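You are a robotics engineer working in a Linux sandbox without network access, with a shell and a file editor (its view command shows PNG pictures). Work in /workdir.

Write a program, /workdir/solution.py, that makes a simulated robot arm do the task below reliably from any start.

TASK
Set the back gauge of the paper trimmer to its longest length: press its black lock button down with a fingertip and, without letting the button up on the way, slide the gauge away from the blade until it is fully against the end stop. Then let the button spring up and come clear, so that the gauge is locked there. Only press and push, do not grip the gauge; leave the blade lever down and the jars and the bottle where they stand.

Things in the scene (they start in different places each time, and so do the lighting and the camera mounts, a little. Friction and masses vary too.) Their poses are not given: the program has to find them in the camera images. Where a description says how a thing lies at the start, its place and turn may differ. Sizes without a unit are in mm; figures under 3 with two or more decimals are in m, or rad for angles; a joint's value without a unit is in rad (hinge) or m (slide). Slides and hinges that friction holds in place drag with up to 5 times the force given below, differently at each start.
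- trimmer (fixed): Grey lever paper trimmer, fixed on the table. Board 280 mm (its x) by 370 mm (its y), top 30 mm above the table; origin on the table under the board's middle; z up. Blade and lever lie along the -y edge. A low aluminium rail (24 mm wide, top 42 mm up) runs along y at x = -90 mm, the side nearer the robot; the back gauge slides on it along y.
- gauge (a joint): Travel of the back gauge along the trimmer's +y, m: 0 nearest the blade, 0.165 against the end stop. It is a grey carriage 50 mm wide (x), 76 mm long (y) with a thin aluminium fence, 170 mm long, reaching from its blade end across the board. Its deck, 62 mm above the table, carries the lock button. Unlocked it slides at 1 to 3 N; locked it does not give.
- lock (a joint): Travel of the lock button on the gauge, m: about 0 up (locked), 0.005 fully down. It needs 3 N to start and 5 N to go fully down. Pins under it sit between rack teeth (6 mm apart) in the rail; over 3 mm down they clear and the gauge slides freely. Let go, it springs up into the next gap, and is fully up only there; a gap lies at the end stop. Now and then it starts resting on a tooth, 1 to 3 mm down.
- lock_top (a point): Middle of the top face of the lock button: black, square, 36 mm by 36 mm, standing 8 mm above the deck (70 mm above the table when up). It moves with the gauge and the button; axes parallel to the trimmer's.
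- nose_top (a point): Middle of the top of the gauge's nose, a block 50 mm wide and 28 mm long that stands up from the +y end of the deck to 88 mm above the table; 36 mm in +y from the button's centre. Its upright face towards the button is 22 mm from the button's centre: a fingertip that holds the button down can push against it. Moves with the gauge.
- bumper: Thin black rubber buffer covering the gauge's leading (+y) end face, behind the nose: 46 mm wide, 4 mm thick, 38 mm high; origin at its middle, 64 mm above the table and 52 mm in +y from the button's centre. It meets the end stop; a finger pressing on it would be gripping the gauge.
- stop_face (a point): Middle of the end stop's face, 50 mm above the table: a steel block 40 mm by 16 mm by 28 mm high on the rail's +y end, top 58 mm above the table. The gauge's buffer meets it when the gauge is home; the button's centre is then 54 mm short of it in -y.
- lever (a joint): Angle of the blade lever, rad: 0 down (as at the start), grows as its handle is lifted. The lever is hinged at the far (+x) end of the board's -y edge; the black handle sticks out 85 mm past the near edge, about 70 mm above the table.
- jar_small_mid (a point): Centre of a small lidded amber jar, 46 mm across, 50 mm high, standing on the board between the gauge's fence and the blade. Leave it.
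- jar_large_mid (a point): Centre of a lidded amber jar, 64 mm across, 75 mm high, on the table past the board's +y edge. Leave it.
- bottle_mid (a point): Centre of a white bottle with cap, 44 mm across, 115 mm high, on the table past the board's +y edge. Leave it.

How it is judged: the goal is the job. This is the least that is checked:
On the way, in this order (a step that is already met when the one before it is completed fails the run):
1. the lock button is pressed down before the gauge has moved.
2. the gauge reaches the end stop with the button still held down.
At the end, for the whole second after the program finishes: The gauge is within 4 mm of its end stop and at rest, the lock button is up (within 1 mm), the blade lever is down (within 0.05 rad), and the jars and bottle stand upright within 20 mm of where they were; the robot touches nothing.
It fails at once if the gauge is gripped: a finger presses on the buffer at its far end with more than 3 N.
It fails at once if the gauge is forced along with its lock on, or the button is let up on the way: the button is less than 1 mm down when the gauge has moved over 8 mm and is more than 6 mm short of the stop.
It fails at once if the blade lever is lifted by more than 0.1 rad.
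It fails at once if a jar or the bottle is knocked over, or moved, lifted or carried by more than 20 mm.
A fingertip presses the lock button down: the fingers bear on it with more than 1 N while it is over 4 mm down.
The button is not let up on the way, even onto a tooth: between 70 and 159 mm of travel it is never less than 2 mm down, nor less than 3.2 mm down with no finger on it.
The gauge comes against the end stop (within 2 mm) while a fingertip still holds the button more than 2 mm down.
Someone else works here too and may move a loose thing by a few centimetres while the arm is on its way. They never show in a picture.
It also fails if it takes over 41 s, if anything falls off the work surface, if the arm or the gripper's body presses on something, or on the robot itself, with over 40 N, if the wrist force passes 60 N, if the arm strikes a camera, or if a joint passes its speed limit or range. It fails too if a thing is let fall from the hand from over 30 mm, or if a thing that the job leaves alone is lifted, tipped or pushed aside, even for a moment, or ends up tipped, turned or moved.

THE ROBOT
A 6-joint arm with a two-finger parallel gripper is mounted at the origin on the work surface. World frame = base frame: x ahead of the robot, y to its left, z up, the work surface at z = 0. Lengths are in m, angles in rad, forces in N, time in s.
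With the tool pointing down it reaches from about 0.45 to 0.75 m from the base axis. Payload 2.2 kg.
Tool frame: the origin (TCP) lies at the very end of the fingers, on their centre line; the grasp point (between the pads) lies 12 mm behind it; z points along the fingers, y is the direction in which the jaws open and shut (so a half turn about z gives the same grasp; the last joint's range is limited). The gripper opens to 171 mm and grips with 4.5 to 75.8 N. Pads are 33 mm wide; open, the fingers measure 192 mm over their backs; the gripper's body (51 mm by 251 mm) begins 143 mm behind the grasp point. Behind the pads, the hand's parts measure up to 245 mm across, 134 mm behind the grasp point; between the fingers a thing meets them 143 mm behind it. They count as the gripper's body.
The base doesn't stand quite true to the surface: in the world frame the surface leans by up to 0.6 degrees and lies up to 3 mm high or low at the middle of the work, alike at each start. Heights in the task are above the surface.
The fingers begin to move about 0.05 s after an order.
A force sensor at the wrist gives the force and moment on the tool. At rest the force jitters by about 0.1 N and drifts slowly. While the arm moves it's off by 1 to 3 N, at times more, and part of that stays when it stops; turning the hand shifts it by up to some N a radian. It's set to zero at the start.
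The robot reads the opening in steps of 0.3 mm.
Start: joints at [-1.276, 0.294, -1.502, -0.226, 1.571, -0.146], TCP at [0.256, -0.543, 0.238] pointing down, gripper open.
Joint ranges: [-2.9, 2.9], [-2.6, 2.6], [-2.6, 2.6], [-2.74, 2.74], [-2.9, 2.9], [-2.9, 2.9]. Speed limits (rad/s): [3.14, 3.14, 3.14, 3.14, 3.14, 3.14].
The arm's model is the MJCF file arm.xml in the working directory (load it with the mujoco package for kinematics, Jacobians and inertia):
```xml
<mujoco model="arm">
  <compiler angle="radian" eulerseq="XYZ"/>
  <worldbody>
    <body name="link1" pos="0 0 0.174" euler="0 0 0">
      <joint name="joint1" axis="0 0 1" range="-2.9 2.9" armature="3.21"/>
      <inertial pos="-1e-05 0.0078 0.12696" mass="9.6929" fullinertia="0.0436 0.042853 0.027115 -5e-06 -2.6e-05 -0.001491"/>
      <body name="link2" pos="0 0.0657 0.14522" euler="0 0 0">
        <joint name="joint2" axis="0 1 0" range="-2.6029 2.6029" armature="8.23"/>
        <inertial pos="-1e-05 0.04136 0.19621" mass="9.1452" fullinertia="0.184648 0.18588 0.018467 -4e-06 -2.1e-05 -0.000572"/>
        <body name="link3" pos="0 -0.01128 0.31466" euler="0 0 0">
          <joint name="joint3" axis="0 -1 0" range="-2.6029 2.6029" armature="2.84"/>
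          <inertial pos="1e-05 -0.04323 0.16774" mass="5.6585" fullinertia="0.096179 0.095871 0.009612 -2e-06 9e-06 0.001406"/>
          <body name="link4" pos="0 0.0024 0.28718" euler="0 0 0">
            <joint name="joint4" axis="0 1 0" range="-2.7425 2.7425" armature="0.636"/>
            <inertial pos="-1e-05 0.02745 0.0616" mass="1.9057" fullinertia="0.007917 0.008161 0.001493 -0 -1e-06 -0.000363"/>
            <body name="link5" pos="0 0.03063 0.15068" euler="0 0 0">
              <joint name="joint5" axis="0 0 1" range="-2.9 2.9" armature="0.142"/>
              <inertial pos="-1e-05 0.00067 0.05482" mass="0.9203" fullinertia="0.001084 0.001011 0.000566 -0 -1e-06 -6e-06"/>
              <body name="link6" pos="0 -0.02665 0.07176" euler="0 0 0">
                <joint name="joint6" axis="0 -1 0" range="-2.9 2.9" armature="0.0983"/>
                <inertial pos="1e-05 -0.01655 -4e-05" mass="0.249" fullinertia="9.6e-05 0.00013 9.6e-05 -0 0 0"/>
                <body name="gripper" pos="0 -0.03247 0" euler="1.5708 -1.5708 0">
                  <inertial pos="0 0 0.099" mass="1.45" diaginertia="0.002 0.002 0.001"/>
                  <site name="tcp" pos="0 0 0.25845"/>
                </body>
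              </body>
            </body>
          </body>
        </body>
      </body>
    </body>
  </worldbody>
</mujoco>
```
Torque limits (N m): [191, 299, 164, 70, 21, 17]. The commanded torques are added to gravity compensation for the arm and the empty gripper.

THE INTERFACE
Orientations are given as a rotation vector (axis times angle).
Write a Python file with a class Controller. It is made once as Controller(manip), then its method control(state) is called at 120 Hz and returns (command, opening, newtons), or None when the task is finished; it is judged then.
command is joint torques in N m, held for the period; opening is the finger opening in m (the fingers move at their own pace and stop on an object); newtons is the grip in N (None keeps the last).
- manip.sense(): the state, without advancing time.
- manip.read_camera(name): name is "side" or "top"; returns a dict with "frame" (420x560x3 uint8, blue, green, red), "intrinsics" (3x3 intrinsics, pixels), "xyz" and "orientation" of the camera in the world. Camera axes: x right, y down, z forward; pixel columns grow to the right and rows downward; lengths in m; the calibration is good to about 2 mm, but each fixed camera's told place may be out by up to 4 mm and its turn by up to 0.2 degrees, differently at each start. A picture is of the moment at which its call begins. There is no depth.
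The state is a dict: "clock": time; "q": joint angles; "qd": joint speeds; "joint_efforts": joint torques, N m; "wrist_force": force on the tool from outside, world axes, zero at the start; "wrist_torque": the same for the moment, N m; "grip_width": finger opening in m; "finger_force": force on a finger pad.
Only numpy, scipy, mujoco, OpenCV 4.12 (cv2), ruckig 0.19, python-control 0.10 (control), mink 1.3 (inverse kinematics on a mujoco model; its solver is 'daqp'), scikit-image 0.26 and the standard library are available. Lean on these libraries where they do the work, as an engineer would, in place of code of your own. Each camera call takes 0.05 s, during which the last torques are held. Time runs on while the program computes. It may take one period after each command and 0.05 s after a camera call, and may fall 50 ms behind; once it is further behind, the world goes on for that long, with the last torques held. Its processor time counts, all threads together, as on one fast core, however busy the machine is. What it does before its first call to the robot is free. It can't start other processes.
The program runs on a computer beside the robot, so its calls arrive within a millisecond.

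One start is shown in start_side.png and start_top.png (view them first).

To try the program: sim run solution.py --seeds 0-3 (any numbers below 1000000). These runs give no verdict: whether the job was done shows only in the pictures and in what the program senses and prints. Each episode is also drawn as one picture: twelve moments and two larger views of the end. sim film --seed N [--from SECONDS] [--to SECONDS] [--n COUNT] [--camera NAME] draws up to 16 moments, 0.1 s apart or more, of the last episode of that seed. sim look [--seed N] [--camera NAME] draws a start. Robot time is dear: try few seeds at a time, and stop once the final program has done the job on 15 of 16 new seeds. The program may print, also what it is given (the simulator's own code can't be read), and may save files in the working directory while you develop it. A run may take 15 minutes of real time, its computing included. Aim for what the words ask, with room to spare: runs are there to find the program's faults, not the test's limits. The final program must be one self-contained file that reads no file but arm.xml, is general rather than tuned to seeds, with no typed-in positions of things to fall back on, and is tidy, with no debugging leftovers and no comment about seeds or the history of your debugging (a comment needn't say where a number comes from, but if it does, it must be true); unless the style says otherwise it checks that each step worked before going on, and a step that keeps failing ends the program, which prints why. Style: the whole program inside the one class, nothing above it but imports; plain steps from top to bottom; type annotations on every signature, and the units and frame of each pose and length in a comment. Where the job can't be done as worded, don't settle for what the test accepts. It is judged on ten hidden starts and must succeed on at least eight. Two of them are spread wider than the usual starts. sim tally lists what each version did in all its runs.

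```bash
cd /workdir; ls -la; sim --help; cat arm.xml | head -5; nproc
```

View /workdir/start_side.png

View /workdir/start_top.png

```text
total 628
drwxr-xr-x  3 agent agent   4096 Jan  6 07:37 .
drwxr-xr-x 23 root  root    4096 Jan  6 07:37 ..
-rw-r--r--  1 agent agent   2104 Jan  1  1970 arm.xml
drwxr-xr-x  2 agent agent   4096 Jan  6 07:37 pics
-rw-r--r--  1 agent agent 307881 Jan  1  1970 start_side.png
-rw-r--r--  1 agent agent 315039 Jan  1  1970 start_top.png
usage: sim [-h] {run,look,film,tally} ...

positional arguments:
  {run,look,film,tally}

options:
  -h, --help            show this help message and exit
<mujoco model="arm">
  <compiler angle="radian" eulerseq="XYZ"/>
  <worldbody>
    <body name="link1" pos="0 0 0.174" euler="0 0 0">
      <joint name="joint1" axis="0 0 1" range="-2.9 2.9" armature="3.21"/>
4
```

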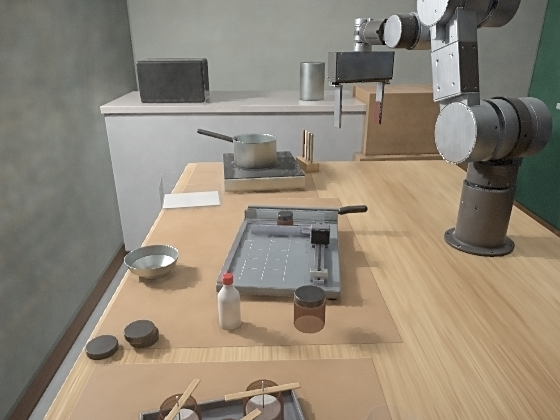

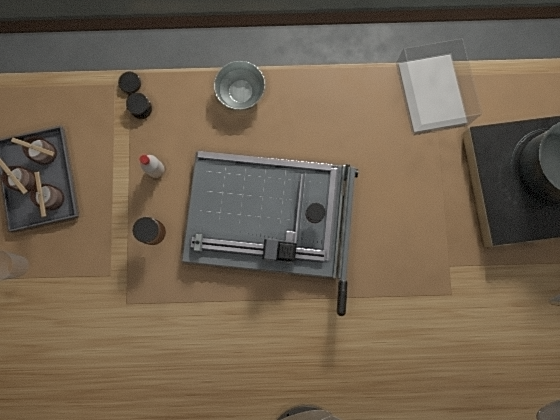

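```bash
cd /workdir; sim run --help; sim look --help; sim film --help; sim tally; python -c "
import cv2
for n,(x0,y0,x1,y1) in dict(top=(160,130,380,330),side=(200,180,380,340)).items():
    im=cv2.imread(f'start_{n}.png'); cv2.imwrite(f'/tmp/z_{n}.png',cv2.resize(im[y0:y1,x0:x1],None,fx=5,fy=5,interpolation=cv2.INTER_CUBIC))
"
```

View /tmp/z_top.png

View /tmp/z_side.png

```text
usage: sim run [-h] [--seeds SEEDS] [--film] program

positional arguments:
  program

options:
  -h, --help     show this help message and exit
  --seeds SEEDS
  --film
usage: sim look [-h] [--seed SEED] [--camera CAMERA]

options:
  -h, --help       show this help message and exit
  --seed SEED
  --camera CAMERA
usage: sim film [-h] [--seed SEED] [--from START] [--to STOP] [--n N]
                [--camera CAMERA]

options:
  -h, --help       show this help message and exit
  --seed SEED
  --from START
  --to STOP
  --n N
  --camera CAMERA
no runs yet
```

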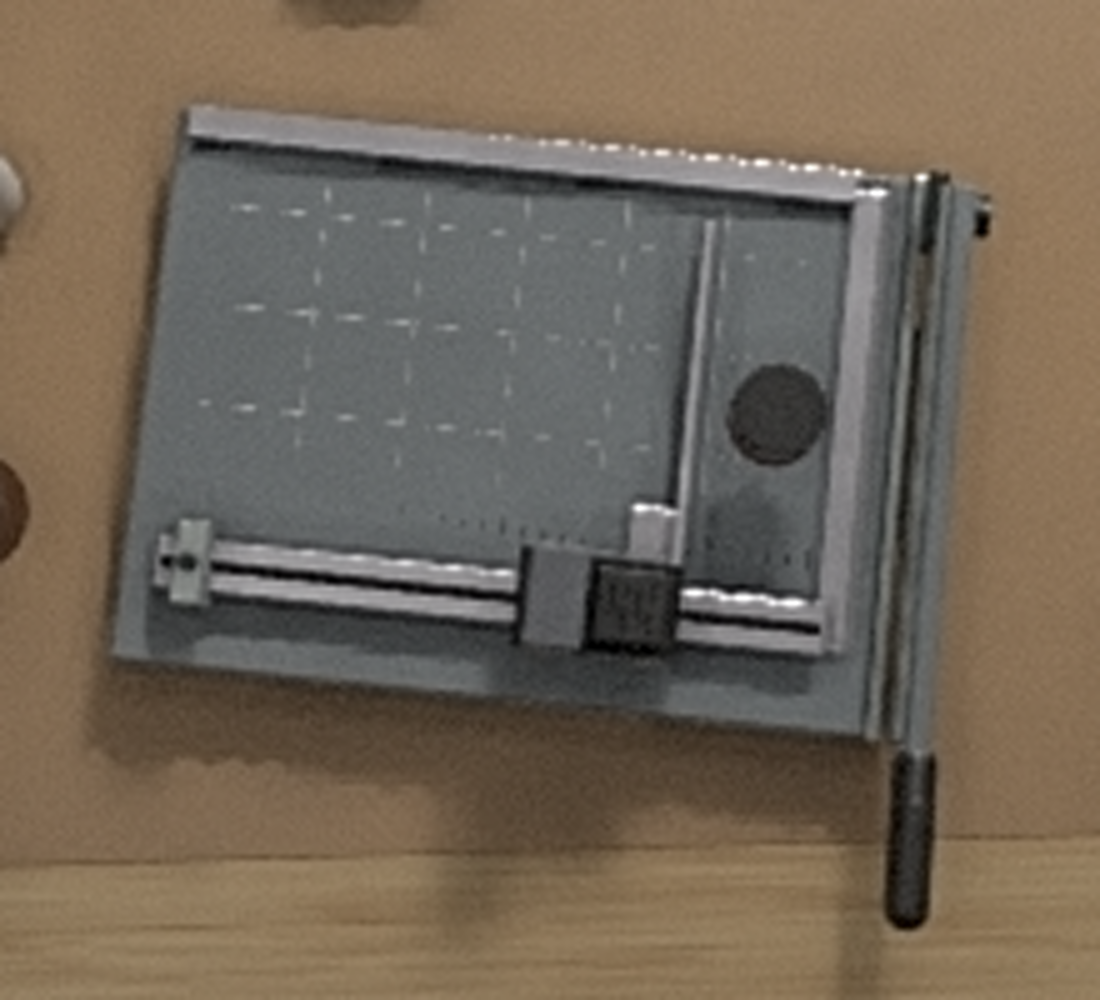

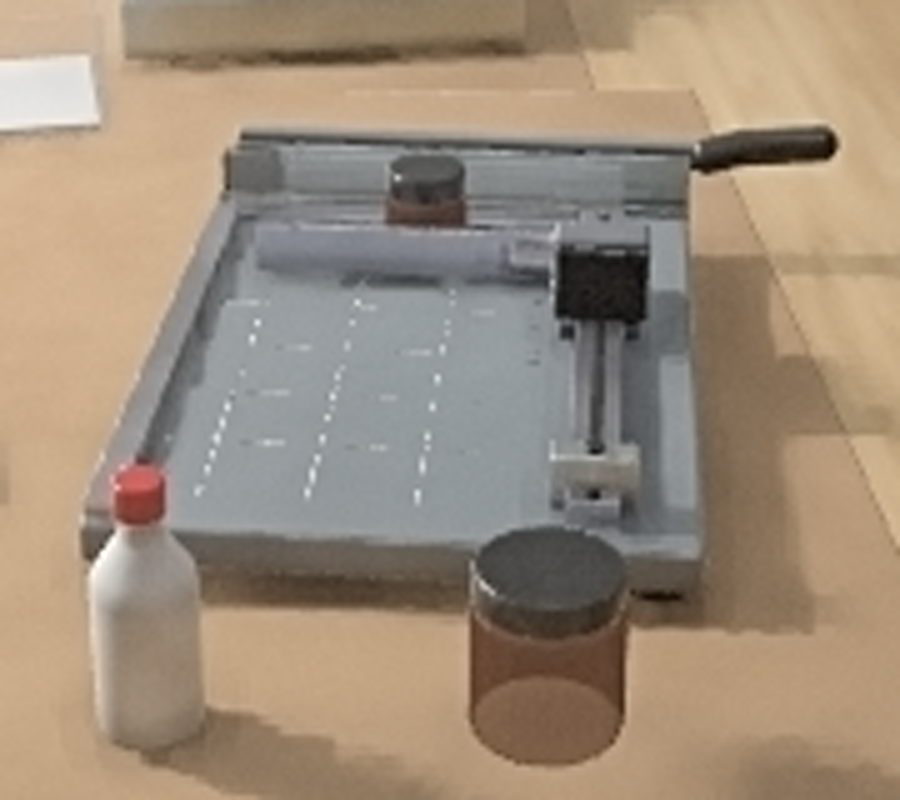

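```bash
cd /workdir; mkdir -p data; cat > capture.py <<'E'
import numpy as np, pickle, os, time
class Controller:
    def __init__(s, manip):
        s.m=manip; s.n=0
    def control(s, st):
        d={n:s.m.read_camera(n) for n in ('top','side')}
        d['top2']=s.m.read_camera('top')
        d['st']=st
        k=len(os.listdir('data'))
        pickle.dump(d,open(f'data/{time.time():.3f}.pkl','wb'))
        for n in ('top','side'): print(n,np.round(d[n]['xyz'],4),np.round(d[n]['orientation'],4),np.round(np.array(d[n]['intrinsics']).ravel(),1))
        print(st)
        return None
E
sim run capture.py --seeds 0-7; ls data pics
```

```text
seed 0: ran (1.45 s)
  peaks (forces smoothed over 0.04 s; joint_speed as a share of its limit): {'wrist_N': 2.95, 'joint_speed': 0.04}
  printed:
    top [0.3812 0.0572 1.2046] [-2.1364  2.1475 -0.1815] [482.5   0.  278.6   0.  482.5 205.6   0.    0.    1. ]
    side [0.599 1.108 0.515] [-0.0095 -2.5867  1.7298] [442.9   0.  280.5   0.  442.9 220.6   0.    0.    1. ]
    {'clock': 0.0, 'q': array([-1.27638493,  0.30243184, -1.51285799, -0.21983572,  1.57078277,
           -0.14630688]), 'qd': array([ 8.42704731e-04, -4.87233725e-04, -1.70183776e-03, -7.04880248e-04,
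           -1.40195372e-03, -5.55927767e-05]), 'joint_efforts': array([ 3.30253579e-01, -4.44407349e+01,  2.85470851e+01, -6.72084885e+00,
            1.05604417e-02,  1.43393226e-03]), 'wrist_force': array([0., 0., 0.]), 'wrist_torque': array([-8.06386705e-05, -1.13461186e-03,  6.86338511e-04]), 'finger_force': 0.0, 'grip_width': 0.171359}
seed 1: ran (1.45 s)
  peaks (forces smoothed over 0.04 s; joint_speed as a share of its limit): {'wrist_N': 2.95, 'joint_speed': 0.04}
  printed:
    top [0.3654 0.0668 1.2279] [-2.1154  2.158  -0.1865] [482.5   0.  278.6   0.  482.5 205.6   0.    0.    1. ]
    side [0.5982 1.123  0.5301] [-0.0691 -2.6118  1.7299] [442.9   0.  280.5   0.  442.9 220.6   0.    0.    1. ]
    {'clock': 0.0, 'q': array([-1.27638192,  0.3024346 , -1.51286218, -0.21983871,  1.57078362,
           -0.14629894]), 'qd': array([-3.16279854e-04,  3.29769578e-04, -1.45464633e-03, -7.71025163e-05,
            1.82313861e-03,  1.40677961e-03]), 'joint_efforts': array([ 3.31015290e-01, -4.44453409e+01,  2.85488236e+01, -6.72032721e+00,
            1.44419490e-02,  3.29991474e-03]), 'wrist_force': array([0., 0., 0.]), 'wrist_torque': array([0.0131508 , 0.00876669, 0.00495536]), 'finger_force': 0.0, 'grip_width': 0.171359}
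seed 2: ran (1.45 s)
  peaks (forces smoothed over 0.04 s; joint_speed as a share of its limit): {'wrist_N': 2.95, 'joint_speed': 0.04}
  printed:
    top [0.375  0.0843 1.2323] [-2.1682  2.1354 -0.2108] [482.5   0.  278.6   0.  482.5 205.6   0.    0.    1. ]
    side [0.5948 1.1249 0.552 ] [-0.01   -2.6163  1.7094] [442.9   0.  280.5   0.  442.9 220.6   0.    0.    1. ]
    {'clock': 0.0, 'q': array([-1.27637788,  0.3024347 , -1.51286025, -0.219836  ,  1.57078035,
           -0.14629653]), 'qd': array([-0.00052528, -0.00071663,  0.00104233,  0.00059735,  0.00101105,
           -0.00128795]), 'joint_efforts': array([ 3.30266198e-01, -4.44484372e+01,  2.85469478e+01, -6.72091887e+00,
            1.08791655e-02, -2.50130612e-03]), 'wrist_force': array([0., 0., 0.]), 'wrist_torque': array([-0.00020188,  0.00191052,  0.00144071]), 'finger_force': 0.0, 'grip_width': 0.171359}
seed 3: ran (1.45 s)
  peaks (forces smoothed over 0.04 s; joint_speed as a share of its limit): {'wrist_N': 2.95, 'joint_speed': 0.04}
  printed:
    top [0.3893 0.0682 1.2315] [-2.1752  2.1258 -0.1404] [482.5   0.  278.6   0.  482.5 205.6   0.    0.    1. ]
    side [0.5785 1.1299 0.5147] [-0.0167 -2.5722  1.7638] [442.9   0.  280.5   0.  442.9 220.6   0.    0.    1. ]
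    {'clock': 0.0, 'q': array([-1.27638079,  0.30243416, -1.51286325, -0.21983634,  1.57078766,
           -0.14630052]), 'qd': array([-0.00080129,  0.00087172,  0.00015995,  0.00093097, -0.00033558,
           -0.00089437]), 'joint_efforts': array([ 3.27326305e-01, -4.44536392e+01,  2.85461565e+01, -6.71697813e+00,
            1.25367031e-02, -4.74813476e-04]), 'wrist_force': array([0., 0., 0.]), 'wrist_torque': array([-0.01035289,  0.00162155,  0.00789227]), 'finger_force': 0.0, 'grip_width': 0.171359}
seed 4: ran (1.45 s)
  peaks (forces smoothed over 0.04 s; joint_speed as a share of its limit): {'wrist_N': 2.95, 'joint_speed': 0.04}
  printed:
    top [0.3676 0.0548 1.2299] [-2.1414  2.1124 -0.172 ] [482.5   0.  278.6   0.  482.5 205.6   0.    0.    1. ]
    side [0.6136 1.0955 0.5445] [-0.0755 -2.5875  1.7008] [442.9   0.  280.5   0.  442.9 220.6   0.    0.    1. ]
    {'clock': 0.0, 'q': array([-1.27638122,  0.30243472, -1.5128611 , -0.21983393,  1.57078425,
           -0.14630073]), 'qd': array([-0.00017856,  0.0004312 , -0.00050017, -0.00075546, -0.00077804,
            0.00034308]), 'joint_efforts': array([ 3.29653621e-01, -4.44511625e+01,  2.85461408e+01, -6.71952592e+00,
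            7.73784231e-03, -1.89324252e-03]), 'wrist_force': array([0., 0., 0.]), 'wrist_torque': array([ 0.00183652, -0.00343491,  0.01607368]), 'finger_force': 0.0, 'grip_width': 0.171359}
seed 5: ran (1.45 s)
  peaks (forces smoothed over 0.04 s; joint_speed as a share of its limit): {'wrist_N': 2.95, 'joint_speed': 0.04}
  printed:
    top [0.3761 0.0787 1.2178] [-2.1379  2.1655 -0.1928] [482.5   0.  278.6   0.  482.5 205.6   0.    0.    1. ]
    side [0.5816 1.1206 0.5331] [-0.0603 -2.6046  1.7539] [442.9   0.  280.5   0.  442.9 220.6   0.    0.    1. ]
    {'clock': 0.0, 'q': array([-1.27638057,  0.30243154, -1.51286188, -0.21984092,  1.57078482,
           -0.1463045 ]), 'qd': array([ 4.60028324e-04,  1.80312550e-03, -8.40549845e-04, -1.50322575e-03,
            5.12054113e-04, -8.19442598e-05]), 'joint_efforts': array([ 3.30001063e-01, -4.44576003e+01,  2.85426225e+01, -6.71790696e+00,
            6.79509023e-03,  1.66422119e-03]), 'wrist_force': array([0., 0., 0.]), 'wrist_torque': array([-0.01546917, -0.00544068, -0.00131974]), 'finger_force': 0.0, 'grip_width': 0.171359}
seed 6: ran (1.45 s)
  peaks (forces smoothed over 0.04 s; joint_speed as a share of its limit): {'wrist_N': 2.95, 'joint_speed': 0.04}
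  printed:
    top [0.4039 0.0522 1.2187] [-2.1608  2.139  -0.1601] [482.5   0.  278.6   0.  482.5 205.6   0.    0.    1. ]
    side [0.6    1.1082 0.5269] [-0.0273 -2.5639  1.7374] [442.9   0.  280.5   0.  442.9 220.6   0.    0.    1. ]
    {'clock': 0.0, 'q': array([-1.2763852 ,  0.30243104, -1.51286199, -0.21983763,  1.57077935,
           -0.14629705]), 'qd': array([-0.00090142,  0.00147931,  0.00010001, -0.00088779, -0.00054142,
            0.00046811]), 'joint_efforts': array([ 3.28561368e-01, -4.44515333e+01,  2.85467154e+01, -6.71623422e+00,
            1.42408114e-02,  1.59958201e-03]), 'wrist_force': array([0., 0., 0.]), 'wrist_torque': array([ 0.00191333, -0.01035221,  0.00713823]), 'finger_force': 0.0, 'grip_width': 0.171359}
seed 7: ran (1.45 s)
  peaks (forces smoothed over 0.04 s; joint_speed as a share of its limit): {'wrist_N': 2.95, 'joint_speed': 0.04}
  printed:
    top [0.3649 0.0589 1.2102] [-2.1564  2.0987 -0.1742] [482.5   0.  278.6   0.  482.5 205.6   0.    0.    1. ]
    side [0.5818 1.1033 0.5336] [-0.0747 -2.633   1.704 ] [442.9   0.  280.5   0.  442.9 220.6   0.    0.    1. ]
    {'clock': 0.0, 'q': array([-1.2763841 ,  0.30243482, -1.51286263, -0.21984208,  1.57078427,
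           -0.14630353]), 'qd': array([-6.63712492e-04,  9.76364804e-05,  6.50932534e-05,  1.43586851e-04,
            1.38522655e-03, -1.02437804e-03]), 'joint_efforts': array([ 3.29562413e-01, -4.44475730e+01,  2.85438684e+01, -6.71288438e+00,
            8.18770489e-03, -4.85596508e-03]), 'wrist_force': array([0., 0., 0.]), 'wrist_torque': array([ 0.0121993 , -0.00425216, -0.01126366]), 'finger_force': 0.0, 'grip_width': 0.171359}
8 run
data:
1799221096.048.pkl
1799221096.078.pkl
1799221096.121.pkl
1799221096.189.pkl
1799221098.630.pkl
1799221098.730.pkl
1799221098.823.pkl
1799221098.906.pkl

pics:
```

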